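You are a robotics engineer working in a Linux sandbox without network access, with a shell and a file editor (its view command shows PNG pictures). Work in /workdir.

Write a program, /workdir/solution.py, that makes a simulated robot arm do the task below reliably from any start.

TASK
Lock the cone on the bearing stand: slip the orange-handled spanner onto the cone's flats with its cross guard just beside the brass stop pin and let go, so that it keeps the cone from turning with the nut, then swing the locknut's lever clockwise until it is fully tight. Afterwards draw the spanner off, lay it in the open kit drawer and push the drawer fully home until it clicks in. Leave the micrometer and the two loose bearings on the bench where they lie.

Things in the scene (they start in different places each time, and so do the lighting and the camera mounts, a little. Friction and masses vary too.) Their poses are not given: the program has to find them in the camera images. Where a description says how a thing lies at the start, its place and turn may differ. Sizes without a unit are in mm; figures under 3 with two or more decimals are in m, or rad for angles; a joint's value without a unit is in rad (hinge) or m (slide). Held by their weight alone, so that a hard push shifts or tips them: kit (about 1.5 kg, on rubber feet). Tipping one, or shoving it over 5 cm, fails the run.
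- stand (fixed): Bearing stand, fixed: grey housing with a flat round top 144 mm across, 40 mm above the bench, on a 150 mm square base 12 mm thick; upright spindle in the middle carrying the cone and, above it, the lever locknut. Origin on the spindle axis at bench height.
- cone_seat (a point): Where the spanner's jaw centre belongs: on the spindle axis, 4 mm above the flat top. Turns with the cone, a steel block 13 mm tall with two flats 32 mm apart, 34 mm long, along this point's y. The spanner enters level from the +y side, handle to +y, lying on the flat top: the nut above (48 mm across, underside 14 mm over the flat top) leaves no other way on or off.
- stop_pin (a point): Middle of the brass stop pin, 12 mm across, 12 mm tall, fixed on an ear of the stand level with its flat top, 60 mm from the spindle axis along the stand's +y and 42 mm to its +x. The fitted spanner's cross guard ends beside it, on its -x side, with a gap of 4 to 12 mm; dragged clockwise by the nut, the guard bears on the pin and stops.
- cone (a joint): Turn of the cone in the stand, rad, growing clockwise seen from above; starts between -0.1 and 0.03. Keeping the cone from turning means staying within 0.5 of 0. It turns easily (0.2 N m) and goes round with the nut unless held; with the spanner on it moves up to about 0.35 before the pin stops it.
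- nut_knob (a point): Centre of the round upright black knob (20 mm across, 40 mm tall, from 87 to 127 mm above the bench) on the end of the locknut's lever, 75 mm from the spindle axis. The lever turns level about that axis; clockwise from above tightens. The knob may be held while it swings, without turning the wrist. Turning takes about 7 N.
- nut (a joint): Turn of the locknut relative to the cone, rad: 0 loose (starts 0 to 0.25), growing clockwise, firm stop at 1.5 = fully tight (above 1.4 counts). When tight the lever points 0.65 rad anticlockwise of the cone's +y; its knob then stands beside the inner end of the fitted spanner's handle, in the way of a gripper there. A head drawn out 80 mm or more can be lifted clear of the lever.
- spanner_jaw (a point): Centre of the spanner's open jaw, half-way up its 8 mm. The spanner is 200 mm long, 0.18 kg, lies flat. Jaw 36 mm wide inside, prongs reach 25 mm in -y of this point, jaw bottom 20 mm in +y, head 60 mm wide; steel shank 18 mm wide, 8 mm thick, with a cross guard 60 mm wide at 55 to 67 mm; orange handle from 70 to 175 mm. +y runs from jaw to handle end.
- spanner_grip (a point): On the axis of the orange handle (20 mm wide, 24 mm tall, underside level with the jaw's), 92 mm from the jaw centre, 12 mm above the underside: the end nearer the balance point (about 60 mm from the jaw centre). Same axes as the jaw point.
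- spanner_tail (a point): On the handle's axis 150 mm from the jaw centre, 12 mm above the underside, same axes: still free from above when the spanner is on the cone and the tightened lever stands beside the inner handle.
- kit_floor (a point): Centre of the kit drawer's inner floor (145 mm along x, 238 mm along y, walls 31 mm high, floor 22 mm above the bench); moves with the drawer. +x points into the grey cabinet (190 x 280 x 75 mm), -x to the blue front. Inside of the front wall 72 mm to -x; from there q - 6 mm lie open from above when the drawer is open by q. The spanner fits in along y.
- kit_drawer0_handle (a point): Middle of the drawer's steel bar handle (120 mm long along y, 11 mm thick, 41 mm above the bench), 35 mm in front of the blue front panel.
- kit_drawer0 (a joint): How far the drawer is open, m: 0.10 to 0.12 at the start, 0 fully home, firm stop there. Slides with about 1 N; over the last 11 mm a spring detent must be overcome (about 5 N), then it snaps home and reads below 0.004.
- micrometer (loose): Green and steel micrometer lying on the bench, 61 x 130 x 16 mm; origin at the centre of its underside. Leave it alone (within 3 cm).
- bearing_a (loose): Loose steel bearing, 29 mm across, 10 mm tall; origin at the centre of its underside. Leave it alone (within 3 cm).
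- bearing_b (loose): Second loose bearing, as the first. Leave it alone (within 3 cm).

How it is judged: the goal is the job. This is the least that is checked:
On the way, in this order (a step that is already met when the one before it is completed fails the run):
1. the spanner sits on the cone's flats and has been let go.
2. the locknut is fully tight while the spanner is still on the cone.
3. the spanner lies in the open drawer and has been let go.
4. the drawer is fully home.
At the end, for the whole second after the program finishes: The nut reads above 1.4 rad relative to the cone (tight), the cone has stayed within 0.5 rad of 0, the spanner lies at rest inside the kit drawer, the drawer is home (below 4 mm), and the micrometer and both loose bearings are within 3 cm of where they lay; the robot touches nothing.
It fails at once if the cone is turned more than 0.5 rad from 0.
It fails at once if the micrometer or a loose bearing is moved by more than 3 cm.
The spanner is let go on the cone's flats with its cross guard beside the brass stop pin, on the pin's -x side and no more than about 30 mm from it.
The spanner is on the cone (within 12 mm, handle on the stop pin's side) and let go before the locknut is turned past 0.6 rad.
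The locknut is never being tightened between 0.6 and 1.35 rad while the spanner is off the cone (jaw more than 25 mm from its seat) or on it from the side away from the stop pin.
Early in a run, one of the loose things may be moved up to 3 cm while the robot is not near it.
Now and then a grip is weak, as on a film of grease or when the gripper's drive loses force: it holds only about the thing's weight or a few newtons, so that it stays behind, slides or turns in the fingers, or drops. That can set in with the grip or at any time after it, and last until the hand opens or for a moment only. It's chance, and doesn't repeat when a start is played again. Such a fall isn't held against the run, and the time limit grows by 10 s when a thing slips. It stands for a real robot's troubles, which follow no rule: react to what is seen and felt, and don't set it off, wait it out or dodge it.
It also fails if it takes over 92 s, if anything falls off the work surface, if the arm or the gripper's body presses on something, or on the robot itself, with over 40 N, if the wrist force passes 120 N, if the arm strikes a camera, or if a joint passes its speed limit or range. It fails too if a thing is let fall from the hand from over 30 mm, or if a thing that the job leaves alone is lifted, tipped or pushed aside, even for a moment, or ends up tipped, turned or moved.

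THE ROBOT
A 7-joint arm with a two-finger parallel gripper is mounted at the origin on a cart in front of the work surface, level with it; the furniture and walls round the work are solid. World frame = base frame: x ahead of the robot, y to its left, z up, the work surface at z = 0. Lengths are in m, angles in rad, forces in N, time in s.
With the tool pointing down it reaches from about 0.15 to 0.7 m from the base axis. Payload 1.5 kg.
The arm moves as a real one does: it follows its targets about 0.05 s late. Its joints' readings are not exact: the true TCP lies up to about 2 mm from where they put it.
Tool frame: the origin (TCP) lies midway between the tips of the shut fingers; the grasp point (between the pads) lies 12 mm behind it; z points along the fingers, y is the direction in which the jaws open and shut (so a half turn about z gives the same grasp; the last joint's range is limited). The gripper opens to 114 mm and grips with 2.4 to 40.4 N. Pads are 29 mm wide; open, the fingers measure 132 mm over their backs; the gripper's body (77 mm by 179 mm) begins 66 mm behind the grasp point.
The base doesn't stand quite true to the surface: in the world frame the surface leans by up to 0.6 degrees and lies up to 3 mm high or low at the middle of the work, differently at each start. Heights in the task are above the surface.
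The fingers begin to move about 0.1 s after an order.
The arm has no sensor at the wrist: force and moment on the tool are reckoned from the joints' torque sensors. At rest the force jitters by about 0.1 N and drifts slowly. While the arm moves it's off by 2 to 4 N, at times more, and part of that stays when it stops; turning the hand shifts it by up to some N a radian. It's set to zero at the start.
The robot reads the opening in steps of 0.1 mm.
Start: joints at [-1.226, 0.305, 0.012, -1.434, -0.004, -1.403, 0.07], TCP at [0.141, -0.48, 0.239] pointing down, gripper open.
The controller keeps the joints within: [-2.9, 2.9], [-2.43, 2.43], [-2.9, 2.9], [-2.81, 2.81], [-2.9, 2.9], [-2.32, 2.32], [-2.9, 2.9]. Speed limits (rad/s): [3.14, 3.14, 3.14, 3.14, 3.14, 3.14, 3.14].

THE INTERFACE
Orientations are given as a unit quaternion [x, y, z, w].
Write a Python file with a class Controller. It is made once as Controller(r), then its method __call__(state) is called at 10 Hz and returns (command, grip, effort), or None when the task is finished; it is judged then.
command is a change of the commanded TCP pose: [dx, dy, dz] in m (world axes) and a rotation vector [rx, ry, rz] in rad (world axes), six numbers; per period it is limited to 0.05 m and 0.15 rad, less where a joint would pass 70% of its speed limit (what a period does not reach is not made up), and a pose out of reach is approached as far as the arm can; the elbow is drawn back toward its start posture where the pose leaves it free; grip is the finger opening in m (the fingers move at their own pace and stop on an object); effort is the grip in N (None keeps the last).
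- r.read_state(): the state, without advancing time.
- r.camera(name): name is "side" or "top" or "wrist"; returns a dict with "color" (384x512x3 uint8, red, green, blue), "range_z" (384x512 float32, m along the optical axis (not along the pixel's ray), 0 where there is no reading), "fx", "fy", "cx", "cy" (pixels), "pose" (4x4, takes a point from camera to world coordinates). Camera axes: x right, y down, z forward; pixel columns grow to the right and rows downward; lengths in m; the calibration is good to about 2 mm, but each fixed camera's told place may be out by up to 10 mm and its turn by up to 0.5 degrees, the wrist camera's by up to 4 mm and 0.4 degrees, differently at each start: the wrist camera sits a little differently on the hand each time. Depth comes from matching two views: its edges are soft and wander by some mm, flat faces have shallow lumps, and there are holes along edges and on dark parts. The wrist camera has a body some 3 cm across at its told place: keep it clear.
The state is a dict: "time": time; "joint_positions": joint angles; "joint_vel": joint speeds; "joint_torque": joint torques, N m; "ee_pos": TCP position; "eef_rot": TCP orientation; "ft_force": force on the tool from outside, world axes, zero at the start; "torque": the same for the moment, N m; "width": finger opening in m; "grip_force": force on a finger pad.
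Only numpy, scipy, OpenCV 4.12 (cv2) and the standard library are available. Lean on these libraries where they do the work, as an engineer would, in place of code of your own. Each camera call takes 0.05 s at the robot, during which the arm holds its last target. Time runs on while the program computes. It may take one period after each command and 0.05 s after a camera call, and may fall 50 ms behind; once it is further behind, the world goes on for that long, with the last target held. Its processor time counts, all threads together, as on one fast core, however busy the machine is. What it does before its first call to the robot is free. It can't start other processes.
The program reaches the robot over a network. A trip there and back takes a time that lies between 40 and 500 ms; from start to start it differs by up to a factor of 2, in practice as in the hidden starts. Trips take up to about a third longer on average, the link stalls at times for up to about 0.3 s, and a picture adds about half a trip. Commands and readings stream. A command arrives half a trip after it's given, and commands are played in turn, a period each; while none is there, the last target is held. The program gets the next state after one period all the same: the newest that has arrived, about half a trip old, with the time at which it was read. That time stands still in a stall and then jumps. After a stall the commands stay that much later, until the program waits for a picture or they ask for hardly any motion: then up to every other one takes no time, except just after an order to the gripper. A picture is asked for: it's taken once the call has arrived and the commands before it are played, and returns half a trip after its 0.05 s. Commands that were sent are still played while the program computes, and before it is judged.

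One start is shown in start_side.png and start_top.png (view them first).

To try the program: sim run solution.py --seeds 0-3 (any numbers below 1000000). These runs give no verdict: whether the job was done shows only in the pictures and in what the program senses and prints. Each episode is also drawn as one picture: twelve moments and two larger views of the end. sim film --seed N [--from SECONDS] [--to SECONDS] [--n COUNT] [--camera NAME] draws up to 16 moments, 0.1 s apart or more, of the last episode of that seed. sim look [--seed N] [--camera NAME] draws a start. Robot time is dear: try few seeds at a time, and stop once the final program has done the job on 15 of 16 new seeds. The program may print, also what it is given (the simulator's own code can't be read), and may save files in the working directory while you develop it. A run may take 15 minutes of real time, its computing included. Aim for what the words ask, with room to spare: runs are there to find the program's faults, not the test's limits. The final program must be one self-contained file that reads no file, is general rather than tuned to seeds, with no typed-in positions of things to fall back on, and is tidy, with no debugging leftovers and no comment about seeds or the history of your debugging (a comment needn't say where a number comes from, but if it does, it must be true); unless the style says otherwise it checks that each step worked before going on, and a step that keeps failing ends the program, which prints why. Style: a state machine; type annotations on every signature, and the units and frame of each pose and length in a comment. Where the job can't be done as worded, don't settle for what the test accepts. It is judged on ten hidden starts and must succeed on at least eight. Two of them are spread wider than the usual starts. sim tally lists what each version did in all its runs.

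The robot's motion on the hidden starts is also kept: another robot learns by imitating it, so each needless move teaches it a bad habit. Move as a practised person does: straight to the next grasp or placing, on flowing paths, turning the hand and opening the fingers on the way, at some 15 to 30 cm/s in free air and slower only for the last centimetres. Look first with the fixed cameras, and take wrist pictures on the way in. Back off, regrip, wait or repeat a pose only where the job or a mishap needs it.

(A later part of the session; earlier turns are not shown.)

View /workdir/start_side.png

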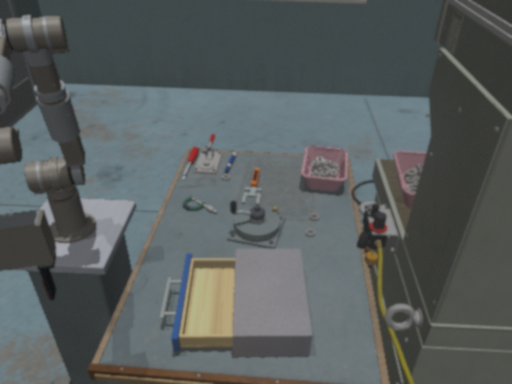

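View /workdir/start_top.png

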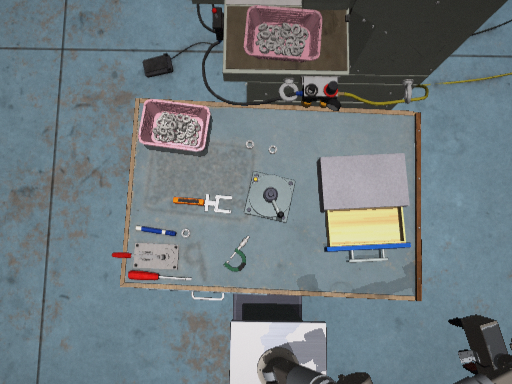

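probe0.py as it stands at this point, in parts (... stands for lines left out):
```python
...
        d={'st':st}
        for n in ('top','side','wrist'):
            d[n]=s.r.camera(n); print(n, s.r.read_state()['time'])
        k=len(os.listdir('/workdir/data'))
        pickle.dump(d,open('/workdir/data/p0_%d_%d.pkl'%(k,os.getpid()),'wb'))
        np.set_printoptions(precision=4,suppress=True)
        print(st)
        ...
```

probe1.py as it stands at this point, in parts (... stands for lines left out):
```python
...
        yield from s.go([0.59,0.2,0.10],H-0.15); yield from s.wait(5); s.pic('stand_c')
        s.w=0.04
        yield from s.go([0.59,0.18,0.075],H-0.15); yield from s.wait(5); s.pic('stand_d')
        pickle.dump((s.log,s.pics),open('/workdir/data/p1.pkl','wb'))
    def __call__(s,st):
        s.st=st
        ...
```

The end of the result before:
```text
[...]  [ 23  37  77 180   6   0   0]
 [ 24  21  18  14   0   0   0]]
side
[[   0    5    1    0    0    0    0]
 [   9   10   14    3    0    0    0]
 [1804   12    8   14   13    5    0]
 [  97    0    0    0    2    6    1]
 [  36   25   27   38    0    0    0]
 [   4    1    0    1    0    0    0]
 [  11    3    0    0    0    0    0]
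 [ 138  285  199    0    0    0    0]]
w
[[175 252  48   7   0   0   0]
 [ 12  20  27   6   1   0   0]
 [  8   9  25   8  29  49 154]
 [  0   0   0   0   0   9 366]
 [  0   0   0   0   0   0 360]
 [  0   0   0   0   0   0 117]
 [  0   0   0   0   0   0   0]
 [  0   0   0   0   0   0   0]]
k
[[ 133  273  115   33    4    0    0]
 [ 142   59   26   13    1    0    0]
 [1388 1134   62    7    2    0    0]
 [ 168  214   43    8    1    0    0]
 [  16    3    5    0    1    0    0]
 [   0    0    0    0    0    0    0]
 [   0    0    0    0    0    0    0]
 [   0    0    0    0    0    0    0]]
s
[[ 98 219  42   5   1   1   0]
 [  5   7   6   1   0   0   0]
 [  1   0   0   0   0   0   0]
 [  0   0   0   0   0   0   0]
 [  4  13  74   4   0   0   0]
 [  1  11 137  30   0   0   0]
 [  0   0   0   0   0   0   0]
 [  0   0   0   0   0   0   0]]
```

```bash
cd /workdir; cat > solution.py <<'E'
"""Lock the cone on the bearing stand, then put the spanner away and shut the kit drawer.

Units: m, rad, N, s. A `Frame` is a 4x4 matrix taking points from a thing's own frame to the
world (robot base) frame, unless its comment says otherwise. The frames of the things are:
  stand    origin on the spindle axis at bench height, z up, +y the side the spanner enters from;
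  spanner  origin at the jaw centre, +y toward the handle's end, z out of its upper face;
  kit      origin under the middle of the drawer's front panel at bench height, z up,
           +x into the cabinet;
  tool     origin at the TCP, z along the fingers, y across the jaws, +x the wrist camera's side.
A `Hand` is [x, y, z, heading, pitch] in the world frame: the TCP, the direction of the tool's x
axis about the vertical, and how far that axis dips below level. The hand takes the spanner with
its head toward the tool's +x, where the wrist camera can see it.
"""
from collections import Counter
from dataclasses import dataclass
from enum import Enum, auto
from typing import Any, Callable, Generator, Optional, Sequence

import cv2
import numpy as np
from scipy.optimize import least_squares
from scipy.spatial.transform import Rotation

Array = np.ndarray
Frame = np.ndarray
Hand = np.ndarray
Reading = dict[str, Any]

# Stand (m and rad, stand frame; angles anticlockwise from +y).
TOP_RADIUS, TOP_HEIGHT = 0.072, 0.040
NUT_RADIUS, SPINDLE_HEIGHT = 0.024, 0.092
PIN = np.array([0.042, 0.060])
PIN_HEIGHT = 0.052
LEVER_LENGTH, KNOB_RADIUS, KNOB_HEIGHT = 0.075, 0.010, 0.127
CONE_MIDDLE = 0.035         # middle of the range in which the cone starts
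GUARD_ON_PIN = -0.097       # spanner's angle when its guard bears on the pin
LEVER_TIGHT = 0.525         # lever's angle from the spanner when tight: 0.65 less the jaw's play
ENTRY_GAP = 0.060           # jaw centre's y before the spanner is slid on
DRAW_GAP = 0.100            # jaw centre's y once it is drawn off

# Spanner (m, spanner frame): boxes as centre and half size; prongs, jaw back, shank, guard, handle.
SPANNER_BOXES = np.array([
    [[-0.024, 0.0035, 0.0], [0.006, 0.0285, 0.004]],
    [[0.024, 0.0035, 0.0], [0.006, 0.0285, 0.004]],
    [[0.0, 0.026, 0.0], [0.030, 0.006, 0.004]],
    [[0.0, 0.051, 0.0], [0.009, 0.019, 0.004]],
    [[0.0, 0.061, 0.0], [0.030, 0.006, 0.004]],
    [[0.0, 0.1225, 0.008], [0.010, 0.0525, 0.012]]])
HALF_PLATE = 0.004
TIP_Y, HANDLE_START, HANDLE_END = -0.025, 0.070, 0.175
HANDLE_WIDTH, HANDLE_TOP = 0.020, 0.020
GRIP_STATIONS = (0.092, 0.115, 0.140, 0.160)    # y of the places to grip, best first
TAIL_STATION = 0.140                            # clear of the tightened lever

# Kit (m, kit frame).
PANEL_HALF, PANEL_HEIGHT, CABINET_HEIGHT = 0.008, 0.063, 0.075
FLOOR_X = (0.014, 0.159)
FLOOR_HALF_Y, FLOOR_HEIGHT, WALL_HEIGHT = 0.119, 0.022, 0.053
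BAR_X, BAR_RADIUS, BAR_HEIGHT = -0.043, 0.0055, 0.041

# Gripper (m, tool frame) and its grips (N).
PAD_HALF_WIDTH, PAD_LENGTH, FINGER_THICKNESS = 0.0145, 0.0475, 0.009
BODY_HALF = np.array([0.0385, 0.0895])
BODY_START = -0.078
OPENING = 0.044
FIRM_GRIP, KNOB_GRIP, PIVOT_GRIP = 40.0, 30.0, 8.0

# Motion.
PERIOD = 0.1                            # s
FAST, NEAR, SLOW = 0.28, 0.10, 0.04     # m/s
ACCELERATION = 0.6                      # m/s^2
TURN_RADIUS = 0.25                      # m of path that a turn of 1 rad counts as
WRIST_RANGE = 2.75                      # rad of heading either side of the arm's direction
SAFE_HEIGHT = 0.150                     # m above the bench, over everything in the job
MAX_TILT = 0.12                         # rad of turn in the fingers that the hand makes up for
MAX_RETRIES = 4


# ------------------------------------------------------------------------------------ geometry

def frame(position: Sequence[float], yaw: float = 0.0) -> Frame:
    """Frame at `position` (m), turned by `yaw` (rad) about z."""
    result = np.eye(4)
    result[:2, :2] = [[np.cos(yaw), -np.sin(yaw)], [np.sin(yaw), np.cos(yaw)]]
    result[:3, 3] = position
    return result


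def rigid(position: Sequence[float], rotation: Rotation) -> Frame:
    """Frame at `position` (m) with the given rotation."""
    result = frame(position)
    result[:3, :3] = rotation.as_matrix()
    return result


def apply(pose: Frame, points: Any) -> Array:
    """Points (m) of a frame, expressed in its parent."""
    return np.asarray(points) @ pose[:3, :3].T + pose[:3, 3]


def local(pose: Frame, points: Any) -> Array:
    """Points (m) of the parent, expressed in a frame."""
    return (np.asarray(points) - pose[:3, 3]) @ pose[:3, :3]


def relative(base: Frame, pose: Frame) -> Frame:
    """`pose` as seen from `base`."""
    return np.linalg.inv(base) @ pose


def wrap(angle: Any) -> Any:
    """Angle (rad) brought into -pi..pi."""
    return (angle + np.pi) % (2 * np.pi) - np.pi


def bearing(vector: Array) -> Any:
    """Angle (rad) of a vector, anticlockwise from +y."""
    return np.arctan2(-vector[..., 0], vector[..., 1])


def hand_frame(hand: Hand) -> Frame:
    """Tool frame in the world."""
    return rigid(hand[:3], Rotation.from_euler("ZYX", [hand[3], hand[4], np.pi]))


def hand_at(position: Array, direction: Array, pitch: float = 0.0) -> Hand:
    """Hand at `position` (m, world), headed along `direction` as nearly as the wrist can turn."""
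    azimuth = np.arctan2(position[1], position[0])
    turn = wrap(np.arctan2(direction[1], direction[0]) - azimuth)
    return np.array([*position, azimuth + np.clip(turn, -WRIST_RANGE, WRIST_RANGE), pitch])


def hand_placing(goal: Frame, held: Frame) -> Hand:
    """Hand that puts the spanner at `goal` (world) when it is held at `held` (tool frame)."""
    tool = goal @ np.linalg.inv(held)
    hand = hand_at(tool[:3, 3], tool[:3, 0], -np.arcsin(tool[2, 0]))
    hand[:3] += goal[:3, 3] - apply(hand_frame(hand), held[:3, 3])
    return hand


def hand_gripping(spanner: Frame, station: float) -> Hand:
    """Hand with its pads on the handle, `station` (m) from the jaw centre."""
    pitch = np.clip(np.arcsin(spanner[2, 1]), -0.4, 0.4)
    hand = hand_at(apply(spanner, [0.0, station, 0.008]), -spanner[:3, 1], pitch)
    hand[:3] += 0.007 * hand_frame(hand)[:3, 2]
    return hand


def held_pose(station: float, droop: float = 0.0, rise: float = 0.0) -> Frame:
    """Spanner in the tool frame: gripped at `station` (m), head down by `droop` (rad), and
    shifted toward the palm by `rise` (m)."""
    cos, sin = np.cos(droop), np.sin(droop)
    pose = np.eye(4)
    pose[:3, :3] = [[0.0, -cos, sin], [-1.0, 0.0, 0.0], [0.0, -sin, -cos]]
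    pose[:3, 3] = [0.0, 0.0, -0.007 - rise] - pose[:3, :3] @ [0.0, station, 0.008]
    return pose


def droop_of(held: Frame) -> float:
    """How far (rad) the head of a spanner at `held` (tool frame) has turned down in the fingers."""
    return float(np.arctan2(-held[2, 1], -held[0, 1]))


def station_of(held: Frame) -> float:
    """Where (m, spanner y) the pads are on a spanner at `held` (tool frame)."""
    return float(local(held, [0.0, 0.0, -0.007])[1])


def raised(hand: Hand, height: float) -> Hand:
    """The same hand, `height` (m) further up."""
    return hand + [0.0, 0.0, height, 0.0, 0.0]


def at_height(hand: Hand, z: float) -> Hand:
    """The same hand at world height `z` (m)."""
    return raised(hand, z - hand[2])


# ------------------------------------------------------------------------------------ paths

@dataclass
class Leg:
    """A straight stretch of a path."""
    hand: Hand                  # where it ends
    speed: float = FAST         # m/s at most
    blend: float = 0.04         # m over which the corner at its end is rounded


def plan_path(start: Hand, legs: Sequence[Leg]) -> Array:
    """Hands, a period apart, along the legs with rounded corners, from rest to rest."""
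    scale = np.array([1.0, 1.0, 1.0, TURN_RADIUS, TURN_RADIUS])
    corners, kept = [start * scale], []
    for leg in legs:
        if np.linalg.norm(leg.hand * scale - corners[-1]) > 2e-4:
            corners.append(leg.hand * scale)
            kept.append(leg)
    if not kept:
        return legs[-1].hand[None]
    steps = np.diff(corners, axis=0)
    lengths = np.linalg.norm(steps, axis=1)
    units = steps / lengths[:, None]
    t = np.linspace(0.0, 1.0, 25)[1:, None]
    points, limits = [corners[0][None]], [[0.0]]
    for i, leg in enumerate(kept):
        last = i == len(kept) - 1
        cut = 0.0 if last else min(leg.blend, 0.49 * lengths[i], 0.49 * lengths[i + 1])
        entry = corners[i + 1] - cut * units[i]
        points.append(np.linspace(points[-1][-1], entry, 60)[1:])
        limits.append(np.full(59, leg.speed))
        if not last:
            leave = corners[i + 1] + cut * units[i + 1]
            points.append((1 - t) ** 2 * entry + 2 * t * (1 - t) * corners[i + 1] + t ** 2 * leave)
            bend = np.linalg.norm(units[i + 1] - units[i]) + 1e-9
            speeds = np.linspace(leg.speed, kept[i + 1].speed, len(t))
            limits.append(np.minimum(speeds, np.sqrt(2 * ACCELERATION * cut / bend)))
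    points, squared = np.vstack(points), np.concatenate(limits) ** 2
    squared[-1] = 0.0
    run = np.r_[0.0, np.cumsum(np.linalg.norm(np.diff(points, axis=0), axis=1))]
    gain = 2 * ACCELERATION * run
    squared = np.minimum.accumulate(squared - gain) + gain
    squared = np.minimum.accumulate((squared + gain)[::-1])[::-1] - gain
    speed = np.sqrt(np.maximum(squared, 1e-8))
    times = np.r_[0.0, np.cumsum(2 * np.diff(run) / (speed[1:] + speed[:-1]))]
    ticks = np.linspace(0.0, times[-1], int(np.ceil(times[-1] / PERIOD)) + 1)
    path = np.stack([np.interp(ticks, times, column) for column in points.T], axis=1) / scale
    return np.vstack([0.5 * (path[1:] + path[:-1]), path[-1]])


# ------------------------------------------------------------------------------------ vision

class View:
    """One picture, with its pixels as points (m) in the world and above the bench."""

    def __init__(self, picture: Reading, camera: Frame) -> None:
        self.camera = camera
        self.focal = np.array([picture["fx"], picture["fy"]])       # pixels
        self.centre = np.array([picture["cx"], picture["cy"]])      # pixels
        self.depth = picture["range_z"]
        self.valid = self.depth > 0
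        self.hsv = cv2.cvtColor(picture["color"], cv2.COLOR_RGB2HSV)
        rows, columns = np.indices(self.depth.shape, dtype=np.float32)
        seen = cv2.merge([(columns - float(picture["cx"])) / float(picture["fx"]) * self.depth,
                          (rows - float(picture["cy"])) / float(picture["fy"]) * self.depth,
                          self.depth])
        self.points = cv2.transform(seen, camera[:3])               # world frame
        self.bench = self._fit_bench()                              # z = 0 is the work surface
        self.level = cv2.transform(self.points, np.linalg.inv(self.bench)[:3])      # bench frame
        self.height = np.where(self.valid, self.level[..., 2], -1.0)

    def _fit_bench(self) -> Frame:
        """The world frame, shifted and leaned onto the work surface as this picture shows it."""
        points = self.points[::4, ::4][self.valid[::4, ::4]].astype(float)
        points = points[np.abs(points[:, 2]) < 0.025]
        if len(points) < 200:
            return np.eye(4)
        design = np.c_[points[:, :2], np.ones(len(points))]
        plane = np.array([0.0, 0.0, np.percentile(points[:, 2], 35)])
        for _ in range(4):
            miss = np.abs(points[:, 2] - design @ plane)
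            flat = miss < 3 * np.median(miss)
            plane = np.linalg.lstsq(design[flat], points[flat, 2], rcond=None)[0]
        return rigid([0.0, 0.0, plane[2]], Rotation.from_rotvec([plane[1], -plane[0], 0.0]))

    def coloured(self, hues: tuple[int, int], saturation: int) -> Array:
        """Pixels with a depth whose OpenCV hue is in a range and that are saturated enough."""
        mask = cv2.inRange(self.hsv, (hues[0], saturation, 30), (hues[1], 255, 255))
        return (mask > 0) & self.valid

    def between(self, low: float, high: float) -> Array:
        """Pixels between two heights (m) above the bench."""
        return (self.height > low) & (self.height < high)

    def distance_from(self, centre: Array) -> Array:
        """Each pixel's level distance (m) from a point of the bench frame."""
        return np.hypot(self.level[..., 0] - float(centre[0]), self.level[..., 1] - float(centre[1]))

    def pixel_size(self) -> float:
        """Width (m) of a pixel on the bench."""
        return float(self.camera[2, 3] / self.focal[0])


def blobs(mask: Array, gap: int) -> list[Array]:
    """The mask's largest parts, largest first; breaks of less than `gap` pixels are bridged."""
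    joined = cv2.dilate(mask.astype(np.uint8), np.ones((gap, gap), np.uint8))
    _, labels, stats, _ = cv2.connectedComponentsWithStats(joined)
    order = 1 + np.argsort(-stats[1:, cv2.CC_STAT_AREA])
    return [mask & (labels == label) for label in order[:6]]


def long_axis(points: Array) -> Array:
    """Unit vector along which the points are spread most."""
    return np.linalg.eigh(np.cov(points.T))[1][:, -1]


def middle(values: Array) -> float:
    """Half-way between the ends of a spread of values, strays aside."""
    return float(np.mean(np.percentile(values, [1, 99])))


def tool_shift(view: View, tool: Frame) -> Optional[Array]:
    """How far (m, tool frame) the open fingers appear from where they are, which is the error
    in the wrist camera's told place."""
    points = local(tool, view.points)
    x, y, z = np.moveaxis(points, -1, 0)
    fingers = view.valid & (np.abs(x) < 0.025) & (z > -0.065) & (z < 0.0)
    pads = fingers & (view.coloured((0, 10), 90) | view.coloured((170, 180), 90))
    halfway = (z > -0.040) & (z < -0.015)
    faces = y[pads & halfway & (np.abs(x) < 0.007)]
    edges = x[fingers & halfway & ~pads & (x > 0.005)]
    if min((faces > 0).sum(), (faces < 0).sum(), len(edges)) < 20:
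        return None
    return np.array([np.percentile(edges, 75) - PAD_HALF_WIDTH,
                     (np.median(faces[faces > 0]) + np.median(faces[faces < 0])) / 2,
                     np.percentile(z[pads], 2) + PAD_LENGTH])


def find_pin(view: View, near: Array) -> Optional[Array]:
    """Centre (m, bench frame x and y) of the brass pin among the pixels `near`."""
    margin = 0.003 + 3 * max(view.pixel_size() - 0.0015, 0.0)
    brass = near & view.coloured((14, 30), 100) & view.between(PIN_HEIGHT - margin, 0.062)
    parts = blobs(brass, 3)
    return view.level[parts[0]][:, :2].mean(axis=0) if parts else None


def spot_stand(view: View) -> Array:
    """Rough place (m, bench frame) of the stand in a view from above: a disc with a boss on it."""
    reach = TOP_RADIUS / view.pixel_size()
    size = int(1.4 * reach)
    radius = np.hypot(*np.mgrid[-size:size + 1, -size:size + 1]) / reach
    rings = ((radius < 0.25, view.between(0.065, 0.100)),
             ((radius > 0.45) & (radius < 0.9), view.between(0.030, 0.050)),
             ((radius > 1.15) & (radius < 1.4), view.between(-0.015, 0.022)))
    match = sum(cv2.filter2D(mask.astype(np.float32), -1, (ring / ring.sum()).astype(np.float32))
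                for ring, mask in rings)
    return view.level.reshape(-1, 3)[np.argmax(match * view.valid)]


def find_stand(view: View, guess: Array) -> Optional[Frame]:
    """The stand, from its spindle and pin, given a rough place (m, bench frame)."""
    centre = guess[:2]
    for reach, low in ((0.035, 0.068), (NUT_RADIUS + 0.002, 0.068), (0.016, 0.085)):
        boss = view.between(low, 0.100) & (view.distance_from(centre) < reach)
        if boss.sum() >= 12:
            centre = view.level[boss][:, :2].mean(axis=0)
        elif low < 0.08:
            return None
    pin = find_pin(view, np.abs(view.distance_from(centre) - np.linalg.norm(PIN)) < 0.012)
    if pin is None:
        return None
    return view.bench @ frame([*centre, 0.0], bearing(pin - centre) - bearing(PIN))


def refind_stand(view: View, stand: Frame) -> Frame:
    """The stand shifted onto its pin and flat top as they appear in a close picture."""
    pose = relative(view.bench, stand)
    expected = apply(pose, [*PIN, PIN_HEIGHT])[:2]
    pin = find_pin(view, view.distance_from(expected) < 0.012)
    shift = np.zeros(2) if pin is None else pin - expected
    top = view.between(0.036, 0.044) & (view.distance_from(pose[:2, 3]) < TOP_RADIUS - 0.006)
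    z = np.median(view.height[top]) - TOP_HEIGHT if top.sum() > 100 else 0.0
    return view.bench @ frame([*(pose[:2, 3] + shift), z], bearing(pose[:3, 1]))


def find_lever(view: View, stand: Frame) -> Optional[float]:
    """Angle of the lever's knob (rad, anticlockwise from the stand's +y)."""
    points = local(stand, view.points[view.between(0.116, KNOB_HEIGHT + 0.004)])
    points = points[np.abs(np.hypot(points[:, 0], points[:, 1]) - LEVER_LENGTH) < 0.013]
    if len(points) < 25:
        return None
    angles = bearing(points)
    trials = np.arange(-np.pi, np.pi, 0.05)
    angle = trials[np.argmax((np.abs(wrap(angles - trials[:, None])) < 0.14).sum(axis=1))]
    offsets = wrap(angles - angle)
    angle += middle(offsets[np.abs(offsets) < 0.2])
    return float(wrap(angle - np.pi / 2) + np.pi / 2)


def find_kit(view: View, known: Optional[Frame] = None) -> Optional[tuple[Frame, float]]:
    """The kit's frame and how far (m) the drawer is open. A close picture shows only part of the
    panel, so it needs the frame as `known` so far."""
    margin = 0.004 + 3 * max(view.pixel_size() - 0.0015, 0.0)
    blue = view.coloured((100, 118), 130) & view.between(PANEL_HEIGHT - margin, PANEL_HEIGHT + margin)
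    parts = blobs(blue, 9)
    if not parts or parts[0].sum() < 50:
        return None
    panel = view.level[parts[0]].astype(float)
    pose = frame([*panel[:, :2].mean(axis=0), 0.0], bearing(long_axis(panel[:, :2])))
    lid = view.level[view.between(0.070, 0.084)]
    x, y, _ = local(pose, lid).T
    if np.sum(np.sign(x[(np.abs(x) < 0.25) & (np.abs(y) < 0.1)])) < 0:
        pose = pose @ frame(np.zeros(3), np.pi)
    x, y, _ = local(pose, panel).T
    if known is None:
        pose = pose @ frame([middle(x), middle(y), 0.0])
    else:
        pose = pose @ frame([middle(x), local(view.bench @ pose, known[:3, 3])[1], 0.0])
        x, y, _ = local(pose, view.level[view.between(BAR_HEIGHT - 0.002, BAR_HEIGHT + 0.010)]).T
        bar = y[(np.abs(x - BAR_X) < 0.008) & (np.abs(y) < 0.1)]
        if len(bar) > 50 and abs(np.ptp(np.percentile(bar, [1, 99])) - 0.118) < 0.010:
            pose = pose @ frame([0.0, middle(bar), 0.0])
    x, y, _ = local(pose, lid).T
    behind = x[(x > 0.0) & (x < 0.2) & (np.abs(y) < 0.1)]
    if len(behind) < 100:
        return None
    edge = np.percentile(behind, 2)
    edge = np.percentile(behind[behind < edge + 0.02], 3)
    return view.bench @ pose, float(edge - PANEL_HALF)


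def spanner_distance(points: Array) -> Array:
    """Signed distance (m) of points in the spanner frame from its surface."""
    excess = np.abs(points[:, None] - SPANNER_BOXES[:, 0]) - SPANNER_BOXES[:, 1]
    outside = np.linalg.norm(np.maximum(excess, 0.0), axis=2)
    return (outside + np.minimum(excess.max(axis=2), 0.0)).min(axis=1)


def spanner_samples() -> tuple[Array, Array]:
    """Points (m, spanner frame) on the spanner's upper face, and points in the air around it."""
    x, y = np.meshgrid(np.arange(-0.036, 0.037, 0.006), np.arange(-0.034, 0.185, 0.006))
    grid = np.c_[x.ravel(), y.ravel(), np.zeros(x.size)]
    distance = spanner_distance(grid)
    grid[:, 2] = np.where(grid[:, 1] > HANDLE_START, HANDLE_TOP, HALF_PLATE)
    return grid[distance < -0.0015], grid[(distance > 0.0035) & (distance < 0.009)]


SPANNER_FACE, SPANNER_HALO = spanner_samples()


def agreement(view: View, poses: Array, upside_down: bool = False) -> Array:
    """For each pose (world) of the spanner, the share of its face that the picture confirms, less
    what speaks against it: seeing through the face, or finding the face's level beside it."""
    samples = np.vstack([SPANNER_FACE, SPANNER_HALO]).astype(np.float32)
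    if upside_down:
        samples[:, 2] = -HALF_PLATE
    poses = relative(view.camera, poses).astype(np.float32)
    seen = poses[:, :3, :3] @ samples.T + poses[:, :3, 3:]
    z = np.maximum(seen[:, 2], 0.01)
    depth = cv2.remap(view.depth, seen[:, 0] / z * float(view.focal[0]) + float(view.centre[0]),
                      seen[:, 1] / z * float(view.focal[1]) + float(view.centre[1]), cv2.INTER_NEAREST)
    facing = np.maximum(np.abs(np.einsum("nik,ni->nk", seen, poses[:, :3, 2])) / z, 0.3)
    beyond = (depth - z) * facing / (0.003 + view.pixel_size())
    fit = np.where(depth > 0, np.maximum(1 - beyond ** 2, 0.0), 0.0)
    face = len(SPANNER_FACE)
    against = (beyond[:, :face] > 1).sum(axis=1) + fit[:, face:].sum(axis=1)
    return (fit[:, :face].sum(axis=1) - against) / face


def refine_spanner(view: View, pose: Frame, usable: Array) -> Frame:
    """The pose (world) of the spanner fitted to the `usable` pixels near its upper half."""
    points = view.points[usable]
    points = points[np.abs(points - apply(pose, [0.0, 0.075, 0.0])).max(axis=1) < 0.12]
    for reach in (0.007, 0.003):
        near = local(pose, points)
        near = near[(near[:, 2] > 0.0) & (near[:, 2] < 0.026) & (np.abs(near[:, 0]) < 0.04)]
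        near = near[spanner_distance(near) < reach]
        if len(near) < 100:
            break
        near = near[::len(near) // 1200 + 1]

        def misses(change: Array) -> Array:
            moved = Rotation.from_rotvec(change[3:]).apply(near, inverse=True) - change[:3]
            return np.r_[spanner_distance(moved), 0.02 * change[:3], 0.002 * change[3:]]

        change = least_squares(misses, np.zeros(6), loss="soft_l1", f_scale=0.001, max_nfev=8,
                               x_scale=[1, 1, 1, 15, 15, 15], gtol=None, xtol=None, ftol=1e-3).x
        pose = pose @ rigid(np.zeros(3), Rotation.from_rotvec(change[3:])) @ frame(change[:3])
    return pose


def clear_of_gripper(view: View, tool: Frame) -> Array:
    """Pixels of a wrist picture that do not show the gripper."""
    x, y, z = cv2.split(cv2.transform(view.points, np.linalg.inv(tool)[:3]))
    return view.valid & ~((np.abs(x) < 0.02) & (z < 0.01)) & ~((np.abs(x) < 0.045) & (z < -0.05))


def find_spanner(view: View, tool: Optional[Frame] = None) -> Optional[Frame]:
    """The spanner wherever it lies, from its orange handle; `tool` is given for wrist pictures."""
    close = tool is not None
    orange = view.coloured((8, 24), 205 if close else 170) & view.between(-0.005, 0.14)
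    best_score, best_pose = 0.2 if close else -0.2, None
    for part in blobs(orange, int(0.012 / view.pixel_size()) + 1):
        handle = view.points[part].astype(float)
        if len(handle) < 15:
            continue
        axis = long_axis(handle)
        along = (handle - handle.mean(axis=0)) @ axis
        ends = np.percentile(along, [0.5, 99.5])
        if not 0.04 < np.ptp(ends) < 0.125 or abs(axis[2]) > 0.9:
            continue
        across = np.cross(axis, [0.0, 0.0, 1.0])
        across /= np.linalg.norm(across)
        centre = handle.mean(axis=0) + across * middle((handle - handle.mean(axis=0)) @ across)
        for upside_down in (False, True):
            poses = []
            for sign in (1, -1):
                for yaw in (-0.04, 0.0, 0.04):
                    for pitch in (-0.08, -0.04, 0.0, 0.04, 0.08):
                        pose = frame(centre)
                        pose[:3, :3] = np.c_[sign * across, sign * axis, np.cross(across, axis)]
                        pose = pose @ rigid(np.zeros(3), Rotation.from_rotvec([pitch, 0.0, yaw]))
                        if upside_down:
                            pose = pose @ np.diag([-1.0, 1.0, -1.0, 1.0])
                        near, far = np.sort(sign * ends)
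                        for y in (near - HANDLE_START, far - HANDLE_END):
                            for sunk in (0.0, 0.003, 0.006):
                                z = HALF_PLATE - sunk if upside_down else sunk - HANDLE_TOP
                                poses.append(pose @ frame([0.0, y, z]))
            scores = agreement(view, np.array(poses), upside_down) - 0.1 * upside_down
            if scores.max() > best_score:
                best_score, best_pose = scores.max(), poses[np.argmax(scores)]
    if best_pose is None or not close or best_pose[2, 2] < 0:
        return best_pose
    return refine_spanner(view, best_pose, clear_of_gripper(view, tool))


def find_near(view: View, tool: Frame, expected: Frame) -> Optional[Frame]:
    """The spanner in a wrist picture, if it is within a few mm of `expected` (world)."""
    pose = refine_spanner(view, expected, clear_of_gripper(view, tool))
    return pose if agreement(view, pose[None])[0] > 0.3 else None


def find_held(view: View, tool: Frame, expected: Frame) -> Optional[Frame]:
    """The spanner in the fingers (tool frame): at `expected`, or slid and turned between the pads."""
    pose = find_near(view, tool, tool @ expected)
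    if pose is None:
        trials = tool @ np.array([held_pose(station, droop, rise)
                                  for station in np.arange(0.075, 0.185, 0.005)
                                  for droop in np.arange(-0.6, 1.9, 0.04)
                                  for rise in (-0.005, 0.0, 0.005)])
        scores = agreement(view, trials)
        if scores.max() < 0.1:
            return None
        pose = refine_spanner(view, trials[np.argmax(scores)], clear_of_gripper(view, tool))
    return relative(tool, pose)


def free_station(view: View, tool: Frame, spanner: Frame, stations: Sequence[float]) -> float:
    """The first of the `stations` (m) at which the open hand has room, or else the roomiest."""
    points = view.points[::2, ::2][clear_of_gripper(view, tool)[::2, ::2]]
    hits = []
    for station in stations:
        x, y, z = local(hand_frame(hand_gripping(spanner, station)), points).T
        fingers = ((np.abs(x) < PAD_HALF_WIDTH + 0.002) & (z < -0.002)
                   & (np.abs(np.abs(y) - OPENING / 2 - FINGER_THICKNESS / 2) < FINGER_THICKNESS / 2 + 0.002))
        body = (np.abs(x) < BODY_HALF[0] + 0.006) & (np.abs(y) < BODY_HALF[1] + 0.006) & (z < BODY_START + 0.004)
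        hits.append(np.sum(fingers | body))
    return stations[int(np.argmax(np.array(hits) <= min(hits) + 10))]


# ------------------------------------------------------------------------------------ the job

class Step(Enum):
    """States of the job."""
    SURVEY = auto()         # find everything, and look at the stand on the way in
    FETCH = auto()          # look at the spanner from above and grip it
    FIT = auto()            # slide it onto the cone and let go
    TIGHTEN = auto()        # swing the lever
    DRAW_OFF = auto()       # pull the spanner clear of the nut and lever
    STOW = auto()           # lay it in the drawer
    CLOSE = auto()          # push the drawer home
    SET_DOWN = auto()       # mishap: the spanner has turned in the fingers
    SEARCH = auto()         # mishap: the spanner is not where it should be
    DONE = auto()
    FAILED = auto()


Command = np.ndarray        # change of the TCP pose: shift (m) and rotation vector (rad), world axes
Motion = Generator[Command, None, None]
Checked = Generator[Command, None, bool]
Stage = Generator[Command, None, Step]


class Controller:
    """State machine: each step yields one command a period and returns the step that follows."""

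    def __init__(self, r: Any) -> None:
        self.robot = r
        self.state: Reading = {}
        self.script = self._run()
        self.retries: Counter[Step] = Counter()
        self.grip, self.effort = OPENING, FIRM_GRIP     # m, N
        self.hand: Hand = np.zeros(5)                   # last point of the path
        self.target: Frame = np.eye(4)                  # tool frame as commanded so far
        self.mount: Frame = np.eye(4)                   # wrist camera in the tool frame
        self.mount_shift: Frame = np.eye(4)             # told camera frame to the corrected one
        self.tool: Frame = np.eye(4)                    # tool frame at the last wrist picture
        self.home: Hand = np.zeros(5)
        self.stand: Frame = np.eye(4)
        self.kit: Frame = np.eye(4)
        self.spanner: Frame = np.eye(4)
        self.rest: Optional[Frame] = None               # where the spanner first lay
        self.held: Frame = np.eye(4)                    # spanner in the tool frame
        self.drawer = 0.0                               # m open
        self.lever = 0.0                                # rad anticlockwise from the stand's +y
        self.swung = False                              # the lever has been swung, but not checked
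        self.tight = False

    def __call__(self, state: Reading) -> Optional[tuple[Command, float, float]]:
        self.state = state
        command = next(self.script, None)
        return None if command is None else (command, self.grip, self.effort)

    def _run(self) -> Motion:
        stages: dict[Step, Callable[[], Stage]] = {
            Step.SURVEY: self._survey, Step.FETCH: self._fetch, Step.FIT: self._fit,
            Step.TIGHTEN: self._tighten, Step.DRAW_OFF: self._draw_off, Step.STOW: self._stow,
            Step.CLOSE: self._close, Step.SET_DOWN: self._set_down, Step.SEARCH: self._search}
        step = Step.SURVEY
        while step in stages:
            print(f"{self.state['time']:5.1f} s  {step.name}")
            step = yield from stages[step]()
        print(f"{self.state['time']:5.1f} s  {step.name}")

    def _retry(self, failed: Step, reason: str, following: Step) -> Step:
        """Go on with `following` after a mishap, unless the step has failed too often."""
        self.retries[failed] += 1
        if self.retries[failed] > MAX_RETRIES:
            print(f"Giving up, {failed.name} keeps failing: {reason}.")
            return Step.FAILED
        print(f"{failed.name}: {reason}.")
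        return following

    # -------------------------------------------------------------------------- moving and sensing

    def _measured(self) -> Frame:
        """Tool frame as the joints report it."""
        return rigid(self.state["ee_pos"], Rotation.from_quat(self.state["eef_rot"]))

    def _move(self, *legs: Leg, stop: Optional[Callable[[], bool]] = None) -> Checked:
        """Follow the legs; False if `stop` ended the move early."""
        for hand in plan_path(self.hand, legs):
            if stop is not None and stop():
                return False
            goal = hand_frame(hand)
            turn = Rotation.from_matrix(goal[:3, :3] @ self.target[:3, :3].T).as_rotvec()
            shift = goal[:3, 3] - self.target[:3, 3]
            self.hand, self.target = hand, goal
            yield np.r_[shift, turn]
        return True

    def _hold(self, periods: int) -> Motion:
        for _ in range(periods):
            yield np.zeros(6)

    def _look(self, touching: bool = False) -> View:
        """Take a wrist picture. In free air, also tie the commanded pose to the measured one."""
        picture = self.robot.camera("wrist")
        self.state = self.robot.read_state()
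        self.tool = picture["pose"] @ np.linalg.inv(self.mount)
        if not touching:
            self.target = self._measured()
            self.hand = np.r_[self.target[:3, 3], self.hand[3:]]
        return View(picture, picture["pose"] @ self.mount_shift)

    def _look_fixed(self, name: str) -> View:
        picture = self.robot.camera(name)
        return View(picture, picture["pose"])

    def _grasp(self, effort: float) -> Checked:
        """Shut the fingers; True once they hold something as wide as the handle or the knob."""
        self.grip, self.effort = 0.0, effort
        for _ in range(20):
            yield np.zeros(6)
            if self._empty():
                return False
            if self.state["grip_force"] > 0.7 * effort and self.state["width"] < HANDLE_WIDTH + 0.007:
                return True
        return False

    def _release(self) -> Motion:
        self.grip = OPENING
        yield from self._hold(3)

    def _empty(self) -> bool:
        return self.state["width"] < HANDLE_WIDTH - 0.006

    def _resisted(self, direction: Array, limit: float) -> Callable[[], bool]:
        """Test for a force of `limit` (N) building up against a move along `direction` (world)."""
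        before = self.state["ft_force"]
        return lambda: (before - self.state["ft_force"]) @ direction > limit

    def _above_bench(self, height: float) -> float:
        """World z (m) of a height above the bench."""
        return self.stand[2, 3] + height

    def _on_stand(self, gap: float, angle: float, lift: float = 0.0) -> Frame:
        """Spanner pointing at the spindle from `angle` (rad), its jaw centre `gap` (m) from the axis
        and its underside `lift` (m) above the flat top."""
        return self.stand @ frame(np.zeros(3), angle) @ frame([0.0, gap, TOP_HEIGHT + HALF_PLATE + lift])

    def _is_on_top(self, spanner: Frame) -> bool:
        """Whether the spanner lies on the flat top with its head toward the spindle."""
        pose = relative(self.stand, spanner)
        return (np.hypot(*pose[:2, 3]) < ENTRY_GAP and abs(pose[2, 3] - TOP_HEIGHT - HALF_PLATE) < 0.012
                and abs(bearing(pose[:3, 1])) < 0.4)

    def _is_seated(self, spanner: Frame) -> bool:
        return self._is_on_top(spanner) and np.hypot(*local(self.stand, spanner[:3, 3])[:2]) < 0.007

    def _is_stowed(self, spanner: Frame) -> bool:
        x, y, z = local(self.kit, apply(spanner, SPANNER_FACE)).T
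        return bool(x.min() > FLOOR_X[0] - 0.004 and x.max() < FLOOR_X[1] + 0.004
                    and np.abs(y).max() < FLOOR_HALF_Y + 0.004 and z.max() < WALL_HEIGHT + 0.002
                    and z.min() > FLOOR_HEIGHT)

    def _route(self, goal: Hand, load: Optional[Frame] = None) -> list[Leg]:
        """Legs to `goal` that lift the fingers, or the spanner held at `load` (tool frame), over the
        stand and the kit where those lie in the way."""
        if load is None:
            body = np.array([[x, y, 0.0] for x in (-0.015, 0.015) for y in (-0.03, 0.0, 0.03)])
        else:
            body = apply(load, SPANNER_FACE * [1.0, 1.0, 0.0] - [0.0, 0.0, HALF_PLATE])
        hands = np.linspace(self.hand, goal, 25)
        swept = np.array([apply(hand_frame(hand), body) for hand in hands])
        at_stand, at_kit = local(self.stand, swept), local(self.kit, swept)
        radius = np.hypot(at_stand[..., 0], at_stand[..., 1])
        knob = LEVER_LENGTH * np.array([-np.sin(self.lever), np.cos(self.lever)])
        share = np.clip(at_stand[..., :2] @ knob / LEVER_LENGTH ** 2, 0.0, 1.0)
        from_lever = np.linalg.norm(at_stand[..., :2] - share[..., None] * knob, axis=-1)
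        over_kit = (np.abs(at_kit[..., 1]) < 0.15) & (at_kit[..., 0] > -0.06) & (at_kit[..., 0] < 0.33)
        tops = np.select(
            [np.linalg.norm(at_stand[..., :2] - knob, axis=-1) < KNOB_RADIUS + 0.012,
             (radius < NUT_RADIUS + 0.008) | (from_lever < 0.012), over_kit, radius < TOP_RADIUS + 0.022],
            [KNOB_HEIGHT, SPINDLE_HEIGHT, CABINET_HEIGHT, PIN_HEIGHT], -1.0)
        lacking = (tops + np.where(tops > PIN_HEIGHT, 0.015, 0.003) - at_stand[..., 2]).max(axis=1)
        blocked = np.flatnonzero(lacking > 0.0)
        if len(blocked) == 0:
            return [Leg(goal)]
        z = np.max((hands[:, 2] + lacking)[blocked])
        first = hands[max(blocked[0] - 2, 0)]
        last = hands[min(blocked[-1] + 2, len(hands) - 1)]
        return [Leg(at_height(first, max(z, first[2]))), Leg(at_height(last, max(z, last[2]))), Leg(goal)]

    # -------------------------------------------------------------------------- steps

    def _survey(self) -> Stage:
        self.target = self._measured()
        self.hand = self.home = hand_at(self.target[:3, 3], self.target[:3, 0])
        top = self._look_fixed("top")
        stand, kit, spanner = find_stand(top, spot_stand(top)), find_kit(top), find_spanner(top)
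        if stand is None or kit is None or spanner is None:
            yield from self._hold(1)
            return self._retry(Step.SURVEY, "the stand, kit or spanner is not seen", Step.SURVEY)

        picture = self.robot.camera("wrist")
        self.state = self.robot.read_state()
        self.target = self._measured()
        self.mount = relative(self.target, picture["pose"])
        shift = tool_shift(View(picture, picture["pose"]), self.target)
        if shift is not None:
            self.mount_shift = relative(self.mount, frame(-shift) @ self.mount)

        lookout = apply(stand, [0.0, self.mount[0, 3], 0.17])
        yield from self._move(Leg(hand_at(lookout, -stand[:3, 1])))
        view = self._look()
        close = find_stand(view, local(view.bench, stand[:3, 3]))
        lever = None if close is None else find_lever(view, close)
        if lever is None:
            yield from self._move(Leg(self.home))
            return self._retry(Step.SURVEY, "the stand is not seen from the wrist", Step.SURVEY)
        correction = frame(close[:3, 3] - stand[:3, 3])     # the top camera's error in place
        self.stand, self.lever = close, lever
        self.kit, self.drawer = correction @ kit[0], kit[1]
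        self.spanner = correction @ spanner
        return Step.FETCH

    def _fetch(self) -> Stage:
        by_lever = (self.swung or self.tight) and self._is_on_top(self.spanner)
        stations = [s for s in GRIP_STATIONS if s >= TAIL_STATION or not by_lever]
        self.grip = OPENING
        hover = raised(hand_gripping(self.spanner, stations[0]), 0.06 if by_lever else 0.08)
        hover[4] = 0.0
        yield from self._move(*([Leg(hover)] if self.swung else self._route(hover)))
        view = self._look()
        spanner = find_spanner(view, self.tool)
        if spanner is None:
            return self._retry(Step.FETCH, "the spanner is not seen", Step.SEARCH)
        self.spanner = spanner
        if self.rest is None:
            self.rest = spanner
        if self.swung:
            self.swung = False
            lever = find_lever(view, self.stand)
            self.lever = self.lever if lever is None else lever
            short = self.lever - bearing(relative(self.stand, spanner)[:3, 1]) - LEVER_TIGHT
            if lever is None or short > 0.06:
                return self._retry(Step.TIGHTEN, "the lever is not seen at its stop", Step.TIGHTEN)
            self.tight = True
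        if self.tight and self._is_stowed(spanner):
            return Step.CLOSE
        if not self.tight and spanner[2, 2] < 0:
            print("Giving up: the spanner lies upside down and cannot go on the cone that way.")
            return Step.FAILED

        grasp = hand_gripping(spanner, free_station(view, self.tool, spanner, stations))
        yield from self._move(Leg(raised(grasp, 0.03)), Leg(grasp, NEAR))
        if not (yield from self._grasp(FIRM_GRIP)):
            yield from self._release()
            return self._retry(Step.FETCH, "no firm grip on the handle", Step.FETCH)
        self.held = relative(hand_frame(grasp), spanner)
        if not self.tight:
            return Step.FIT
        return Step.DRAW_OFF if self._is_on_top(spanner) else Step.STOW

    def _check_held(self, view: View) -> bool:
        """Update where the spanner sits in the fingers; False if it is no longer in them."""
        held = None if self._empty() else find_held(view, self.tool, self.held)
        if held is not None:
            self.held, self.spanner = held, self.tool @ held
        return held is not None

    def _carry(self, goal: Hand) -> Checked:
        """Lift the spanner off its support and take it to `goal`; False if it is lost on the way."""
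        start = self.hand
        self.hand = raised(start, 0.025)
        legs = [Leg(self.hand), *self._route(goal, self.held)]
        self.hand = start
        return (yield from self._move(*legs, stop=self._empty))

    def _fit(self) -> Stage:
        if not self._is_on_top(self.spanner):
            yield from self._carry(hand_placing(self._on_stand(ENTRY_GAP, CONE_MIDDLE, 0.016), self.held))
        elif not self._is_lined_up(self.spanner):
            yield from self._move(Leg(hand_placing(self._on_stand(ENTRY_GAP, CONE_MIDDLE, 0.002), self.held), NEAR))
        view = self._look(touching=self._is_on_top(self.spanner))
        if not self._check_held(view):
            return self._retry(Step.FIT, "the spanner was lost on the way", Step.SEARCH)
        if abs(droop_of(self.held)) > MAX_TILT:
            return self._retry(Step.FIT, "the spanner has turned in the fingers", Step.SET_DOWN)
        self.stand = refind_stand(view, self.stand)

        gap = local(self.stand, self.spanner[:3, 3])[1]
        way = [(ENTRY_GAP - 0.004, 0.0025, NEAR), (0.046, 0.0025, NEAR), (0.028, 0.0025, SLOW),
               (0.004, 0.002, 1.5 * SLOW), (0.0, 0.001, SLOW)]
        legs = [Leg(hand_placing(self._on_stand(y, CONE_MIDDLE, lift), self.held), speed, 0.006)
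                for y, lift, speed in way if y < max(gap + 0.002, 0.001)]
        yield from self._move(*legs, stop=self._resisted(-self.stand[:3, 1], 14.0))
        if not self._check_held(self._look(touching=True)):
            return self._retry(Step.FIT, "the spanner was lost at the cone", Step.SEARCH)
        if self._is_seated(self.spanner):
            yield from self._release()
            return Step.TIGHTEN
        back = hand_placing(self._on_stand(ENTRY_GAP, CONE_MIDDLE, 0.003), self.held)
        yield from self._move(Leg(back, NEAR))
        return self._retry(Step.FIT, "the spanner did not go onto the flats", Step.SET_DOWN)

    def _is_lined_up(self, spanner: Frame) -> bool:
        """Whether the jaw of a spanner on the flat top faces the cone squarely."""
        return abs(local(spanner, self.stand[:3, 3])[0]) < 0.003

    def _at_knob(self, angle: float, height: float) -> Hand:
        """Hand over the knob with the lever at `angle` (rad), the TCP `height` (m) above the bench."""
        place = [-LEVER_LENGTH * np.sin(angle), LEVER_LENGTH * np.cos(angle), height]
        return hand_at(apply(self.stand, place), -self.stand[:3, 1])

    def _tighten(self) -> Stage:
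        hover = self._at_knob(self.lever, SAFE_HEIGHT)
        yield from self._move(Leg(at_height(self.hand, hover[2] - 0.015)), Leg(hover))
        view = self._look()
        lever, spanner = find_lever(view, self.stand), find_near(view, self.tool, self.spanner)
        if spanner is None:
            spanner = find_spanner(view, self.tool)
        if spanner is None or not self._is_seated(spanner):
            return self._retry(Step.TIGHTEN, "the spanner is not seen on the cone", Step.FETCH)
        if lever is None:
            return self._retry(Step.TIGHTEN, "the knob is not seen", Step.TIGHTEN)
        self.lever = lever

        height = KNOB_HEIGHT - 0.027
        yield from self._move(Leg(self._at_knob(lever, KNOB_HEIGHT + 0.005)), Leg(self._at_knob(lever, height), NEAR))
        if not (yield from self._grasp(KNOB_GRIP)):
            yield from self._release()
            return self._retry(Step.TIGHTEN, "no firm grip on the knob", Step.TIGHTEN)
        end = GUARD_ON_PIN + LEVER_TIGHT - 0.03
        angles = np.linspace(lever, end, int(abs(lever - end) / 0.08) + 2)[1:]
        legs = [Leg(self._at_knob(angle, height), 1.2 * NEAR if angle > end + 0.15 else SLOW) for angle in angles]
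        swung = yield from self._move(*legs, stop=self._empty)
        yield from self._hold(2)
        yield from self._release()
        self.lever = float(bearing(local(self.stand, self.hand[:3])))
        if not swung:
            return self._retry(Step.TIGHTEN, "the knob slipped out of the fingers", Step.TIGHTEN)
        self.spanner, self.swung = self._on_stand(0.0, GUARD_ON_PIN), True
        return Step.FETCH

    def _draw_off(self) -> Stage:
        pose = relative(self.stand, self.spanner)
        gap, angle = np.hypot(*pose[:2, 3]), max(bearing(pose[:3, 1]), GUARD_ON_PIN + 0.06)
        legs = [Leg(hand_placing(self._on_stand(y, angle, lift), self.held), speed, 0.01)
                for y, lift, speed in ((0.015, 0.0015, SLOW), (0.045, 0.002, NEAR), (DRAW_GAP, 0.012, FAST)) if y > gap]
        yield from self._move(*legs, stop=self._empty)
        if not self._check_held(self._look(touching=True)):
            return self._retry(Step.DRAW_OFF, "the spanner slid out of the fingers", Step.SEARCH)
        gap = np.hypot(*local(self.stand, self.spanner[:3, 3])[:2])
        if gap < 0.012:
            yield from self._release()
            return self._retry(Step.DRAW_OFF, "the spanner stayed on the cone", Step.FETCH)
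        if gap < DRAW_GAP - 0.015 and abs(droop_of(self.held)) < MAX_TILT:
            return self._retry(Step.DRAW_OFF, "the spanner lagged behind", Step.DRAW_OFF)
        if abs(droop_of(self.held)) > MAX_TILT:
            return self._retry(Step.DRAW_OFF, "the spanner has turned in the fingers", Step.SET_DOWN)
        return Step.STOW

    def _in_drawer(self, lift: float) -> Frame:
        """Spanner in the middle of the drawer's open part, `lift` (m) above the floor, the way
        round that is nearer to how it is held."""
        x = (FLOOR_X[0] + PANEL_HALF + self.drawer) / 2
        yaw = 0.0 if self.kit[:3, 1] @ hand_frame(self.hand)[:3, 0] < 0 else np.pi
        return (self.kit @ frame([x, 0.0, FLOOR_HEIGHT + HALF_PLATE + lift], yaw)
                @ frame([0.0, -(TIP_Y + HANDLE_END) / 2, 0.0]))

    def _see_kit(self, view: View) -> bool:
        kit = find_kit(view, self.kit)
        if kit is not None:
            self.kit, self.drawer = kit
        return kit is not None

    def _stow(self) -> Stage:
        yield from self._carry(hand_placing(self._in_drawer(0.085), self.held))
        view = self._look()
        if not self._check_held(view):
            return self._retry(Step.STOW, "the spanner was lost on the way", Step.SEARCH)
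        if not self._see_kit(view):
            return self._retry(Step.STOW, "the drawer is not seen", Step.STOW)
        yield from self._lay(self._in_drawer(0.0))
        yield from self._move(Leg(raised(self.hand, 0.075)))
        view = self._look()
        self._see_kit(view)
        spanner = find_near(view, self.tool, self.spanner)
        if spanner is None or not self._is_stowed(spanner):
            return self._retry(Step.STOW, "the spanner does not lie flat in the drawer", Step.FETCH)
        return Step.CLOSE

    def _lay(self, goal: Frame) -> Motion:
        """Lay the spanner at `goal` (world) and let go. One that hangs head down is stood on its
        prongs and lowered about them with a light grip, turning level in the fingers."""
        droop, station = droop_of(self.held), station_of(self.held)
        if abs(droop) <= MAX_TILT:
            down = raised(hand_placing(goal, self.held), 0.001)
            legs = [Leg(raised(down, 0.045)), Leg(raised(down, 0.012), 1.5 * NEAR), Leg(down, SLOW)]
        else:
            self.effort = PIVOT_GRIP
            legs = []
            for angle in np.linspace(max(droop, 0.0), 0.0, 8):
                tipped = (goal @ frame([0.0, TIP_Y, 0.0]) @ rigid(np.zeros(3), Rotation.from_rotvec([angle, 0.0, 0.0]))
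                          @ frame([0.0, -TIP_Y, 0.0]))
                lean = max(min(droop - angle, angle - 0.5, 0.5), 0.0)
                legs.append(Leg(hand_at(apply(tipped, [0.0, station, 0.002]), -goal[:3, 1], -lean), NEAR))
            legs.insert(0, Leg(raised(legs[0].hand, 0.015), 1.5 * NEAR))
        yield from self._move(*legs, stop=self._resisted(np.array([0.0, 0.0, -1.0]), 20.0))
        yield from self._release()
        self.spanner = goal

    def _set_down(self) -> Stage:
        yield from self._lay(self.rest)
        return Step.FETCH

    def _search(self) -> Stage:
        yield from self._release()
        lookout = at_height(self.hand, max(self.hand[2], self._above_bench(SAFE_HEIGHT + 0.03)))
        lookout[4] = 0.0
        yield from self._move(Leg(lookout))
        spanner = find_spanner(self._look(), self.tool)
        for name in ("top", "side"):
            if spanner is None:
                spanner = find_spanner(self._look_fixed(name))
        if spanner is None:
            yield from self._move(Leg(self.hand + 0.5 * (self.home - self.hand)))
            return self._retry(Step.SEARCH, "the spanner is not found", Step.SEARCH)
        self.spanner = spanner
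        return Step.FETCH

    def _close(self) -> Stage:
        def at_bar(x: float, height: float) -> Hand:
            """Hand with its shut fingers `x` (m, kit frame) past first touch on the bar."""
            place = [BAR_X - BAR_RADIUS - FINGER_THICKNESS + x, 0.0, height]
            return hand_at(apply(self.kit, place), facing)

        facing = -self._in_drawer(0.0)[:3, 1]
        self.grip, self.effort = 0.0, KNOB_GRIP
        height = BAR_HEIGHT - 0.014
        yield from self._move(Leg(at_bar(-0.02, PANEL_HEIGHT + 0.025), blend=0.03), Leg(at_bar(-0.02, height), blend=0.015),
                              Leg(at_bar(0.004, height), 0.6 * NEAR), Leg(at_bar(self.drawer - 0.02, height), 1.2 * NEAR),
                              Leg(at_bar(self.drawer - 0.001, height), SLOW), stop=self._resisted(self.kit[:3, 0], 14.0))
        yield from self._hold(1)
        away = self.hand - np.r_[0.025 * self.kit[:3, 0], 0.0, 0.0]
        yield from self._move(Leg(raised(away, 0.01), NEAR), Leg(raised(away, 0.08)))
        if not self._see_kit(self._look()):
            return self._retry(Step.CLOSE, "the drawer is not seen", Step.CLOSE)
        if self.drawer > 0.004:
            return self._retry(Step.CLOSE, "the drawer is not home", Step.CLOSE)
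        return Step.DONE
E
cat > dbg_tail.py <<'E'

# ---- development recorder
import pickle as _pk, os as _os, time as _tm
_Base = Controller
class _Rob:
    def __init__(s, r, c): s.r, s.c = r, c
    def read_state(s): return s.r.read_state()
    def camera(s, n):
        p = s.r.camera(n); c = s.c
        s.c.pics.append(dict(p, name=n, st=s.r.read_state(), target=c.target.copy(), held=c.held.copy(), stand=c.stand.copy(), kit=c.kit.copy(), spanner=c.spanner.copy(), mount=c.mount.copy(), mount_shift=c.mount_shift.copy()))
        return p
class Controller(_Base):
    def __init__(s, r):
        s.pics, s.log = [], []
        super().__init__(_Rob(r, s))
    def __call__(s, st):
        t0 = _tm.process_time()
        try:
            out = super().__call__(st)
        except Exception:
            import traceback; print(traceback.format_exc()); out = None
        s.log.append((st, s.hand.copy(), s.grip, s.effort, _tm.process_time() - t0))
        if out is None:
            _pk.dump((s.log, s.pics, {k: getattr(s, k) for k in ('stand', 'kit', 'drawer', 'lever', 'mount', 'mount_shift')}), open(f'/workdir/data/run_{_tm.time():.2f}.pkl', 'wb'))
            print('saved', sorted(_os.listdir('/workdir/data'))[-1], 'shift', (s.mount @ s.mount_shift @ np.linalg.inv(s.mount))[:3, 3].round(4), 'drawer %.4f lever %.3f' % (s.drawer, s.lever))
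        return out
E
cat > t0.py <<'E'
from util import *
import glob,time
from solution import *
d=pickle.load(open(glob.glob('data/p0*')[0],'rb'))
log,pics=pickle.load(open('data/p1.pkl','rb'))
def show(T): return None if T is None else (T[:3,3],Rotation.from_matrix(T[:3,:3]).as_euler('ZYX'))
def tm(f,*a):
    t=time.process_time(); r=f(*a); print('   ',f.__name__,'%.3f'%(time.process_time()-t)); return r
top=tm(View,d['top'],d['top']['pose'])
st=tm(find_stand,top,tm(spot_stand,top)); print(show(st))
k=tm(find_kit,top); print(show(k[0]),k[1]); print(show(tm(find_spanner,top)))
print('side',show(tm(find_spanner,View(d['side'],d['side']['pose']))))
T=rigid(d['st']['ee_pos'],Rotation.from_quat(d['st']['eef_rot'])); M=relative(T,d['wrist']['pose'])
sh=tm(tool_shift,View(d['wrist'],d['wrist']['pose']),T); print(sh); MS=relative(M,frame(-sh)@M)
V=lambda n:(View(pics[n],pics[n]['pose']@MS),pics[n]['pose']@np.linalg.inv(M))
for n in('stand_a','stand_b','stand_c','stand_d'):
    v,t=V(n); s=find_stand(v,local(v.bench,st[:3,3])); print(n,show(s),find_lever(v,s))
    if n=='stand_a': s0=s
    print(show(refind_stand(v,s0)))
for n in('sp_a','sp_b','sp_c'):
    v,t=V(n); s=tm(find_spanner,v,t); print(n,show(s),agreement(v,s[None]),tm(free_station,v,t,s,GRIP_STATIONS))
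print(tm(find_held,v,t,held_pose(0.09)))
v,t=V('kit'); kk=tm(find_kit,v,k[0]); print(show(kk[0]),kk[1])
E
OMP_NUM_THREADS=1 python t0.py
```

```text
    View 0.017
    spot_stand 0.023
    find_stand 0.009
(array([0.5803, 0.0759, 0.009 ]), array([-0.3531,  0.0044,  0.0063]))
    find_kit 0.003
(array([ 0.4711, -0.2895,  0.0065]), array([-0.1427,  0.003 ,  0.0071])) 0.11748680162555833
    find_spanner 0.010
(array([0.625 , 0.2213, 0.0139]), array([ 0.1204,  0.    , -0.037 ]))
    find_spanner 0.015
side (array([0.6175, 0.2339, 0.0012]), array([ 0.1769, -0.0015, -0.0028]))
    tool_shift 0.012
[-0.0017  0.0012 -0.0044]
stand_a (array([ 0.5742,  0.072 , -0.0003]), array([-0.2342, -0.0014,  0.007 ])) 1.9170945477762498
(array([ 0.5739,  0.0718, -0.0001]), array([-0.2342, -0.0014,  0.007 ]))
stand_b (array([ 0.5742,  0.0718, -0.0003]), array([-0.2276, -0.0014,  0.0068])) 1.9034664746875558
(array([ 0.5735,  0.0718, -0.0001]), array([-0.2342, -0.0014,  0.0068]))
stand_c (array([ 0.5741,  0.0728, -0.0001]), array([-0.2473, -0.0016,  0.0058])) None
(array([0.5739, 0.0714, 0.    ]), array([-0.2342, -0.0017,  0.0058]))
stand_d (array([ 0.574 ,  0.0727, -0.0001]), array([-0.2406, -0.0017,  0.0058])) 1.8168752961903731
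(array([0.5737, 0.0718, 0.    ]), array([-0.2342, -0.0017,  0.0058]))
    find_spanner 0.037
    free_station 0.003
sp_a (array([0.6273, 0.2378, 0.0049]), array([ 0.1287, -0.0079,  0.0067])) [0.9467] 0.16
    find_spanner 0.035
    free_station 0.003
sp_b (array([0.6275, 0.2375, 0.0048]), array([ 0.1261, -0.0086,  0.0078])) [0.9487] 0.16
    find_spanner 0.037
    free_station 0.003
sp_c (array([0.6274, 0.2379, 0.0049]), array([ 0.1279, -0.0024,  0.0079])) [0.8217] 0.092
    find_held 0.075
None
    find_kit 0.005
(array([ 0.4696, -0.2898, -0.0025]), array([-0.1386, -0.0024,  0.009 ])) 0.11348860766087937
```

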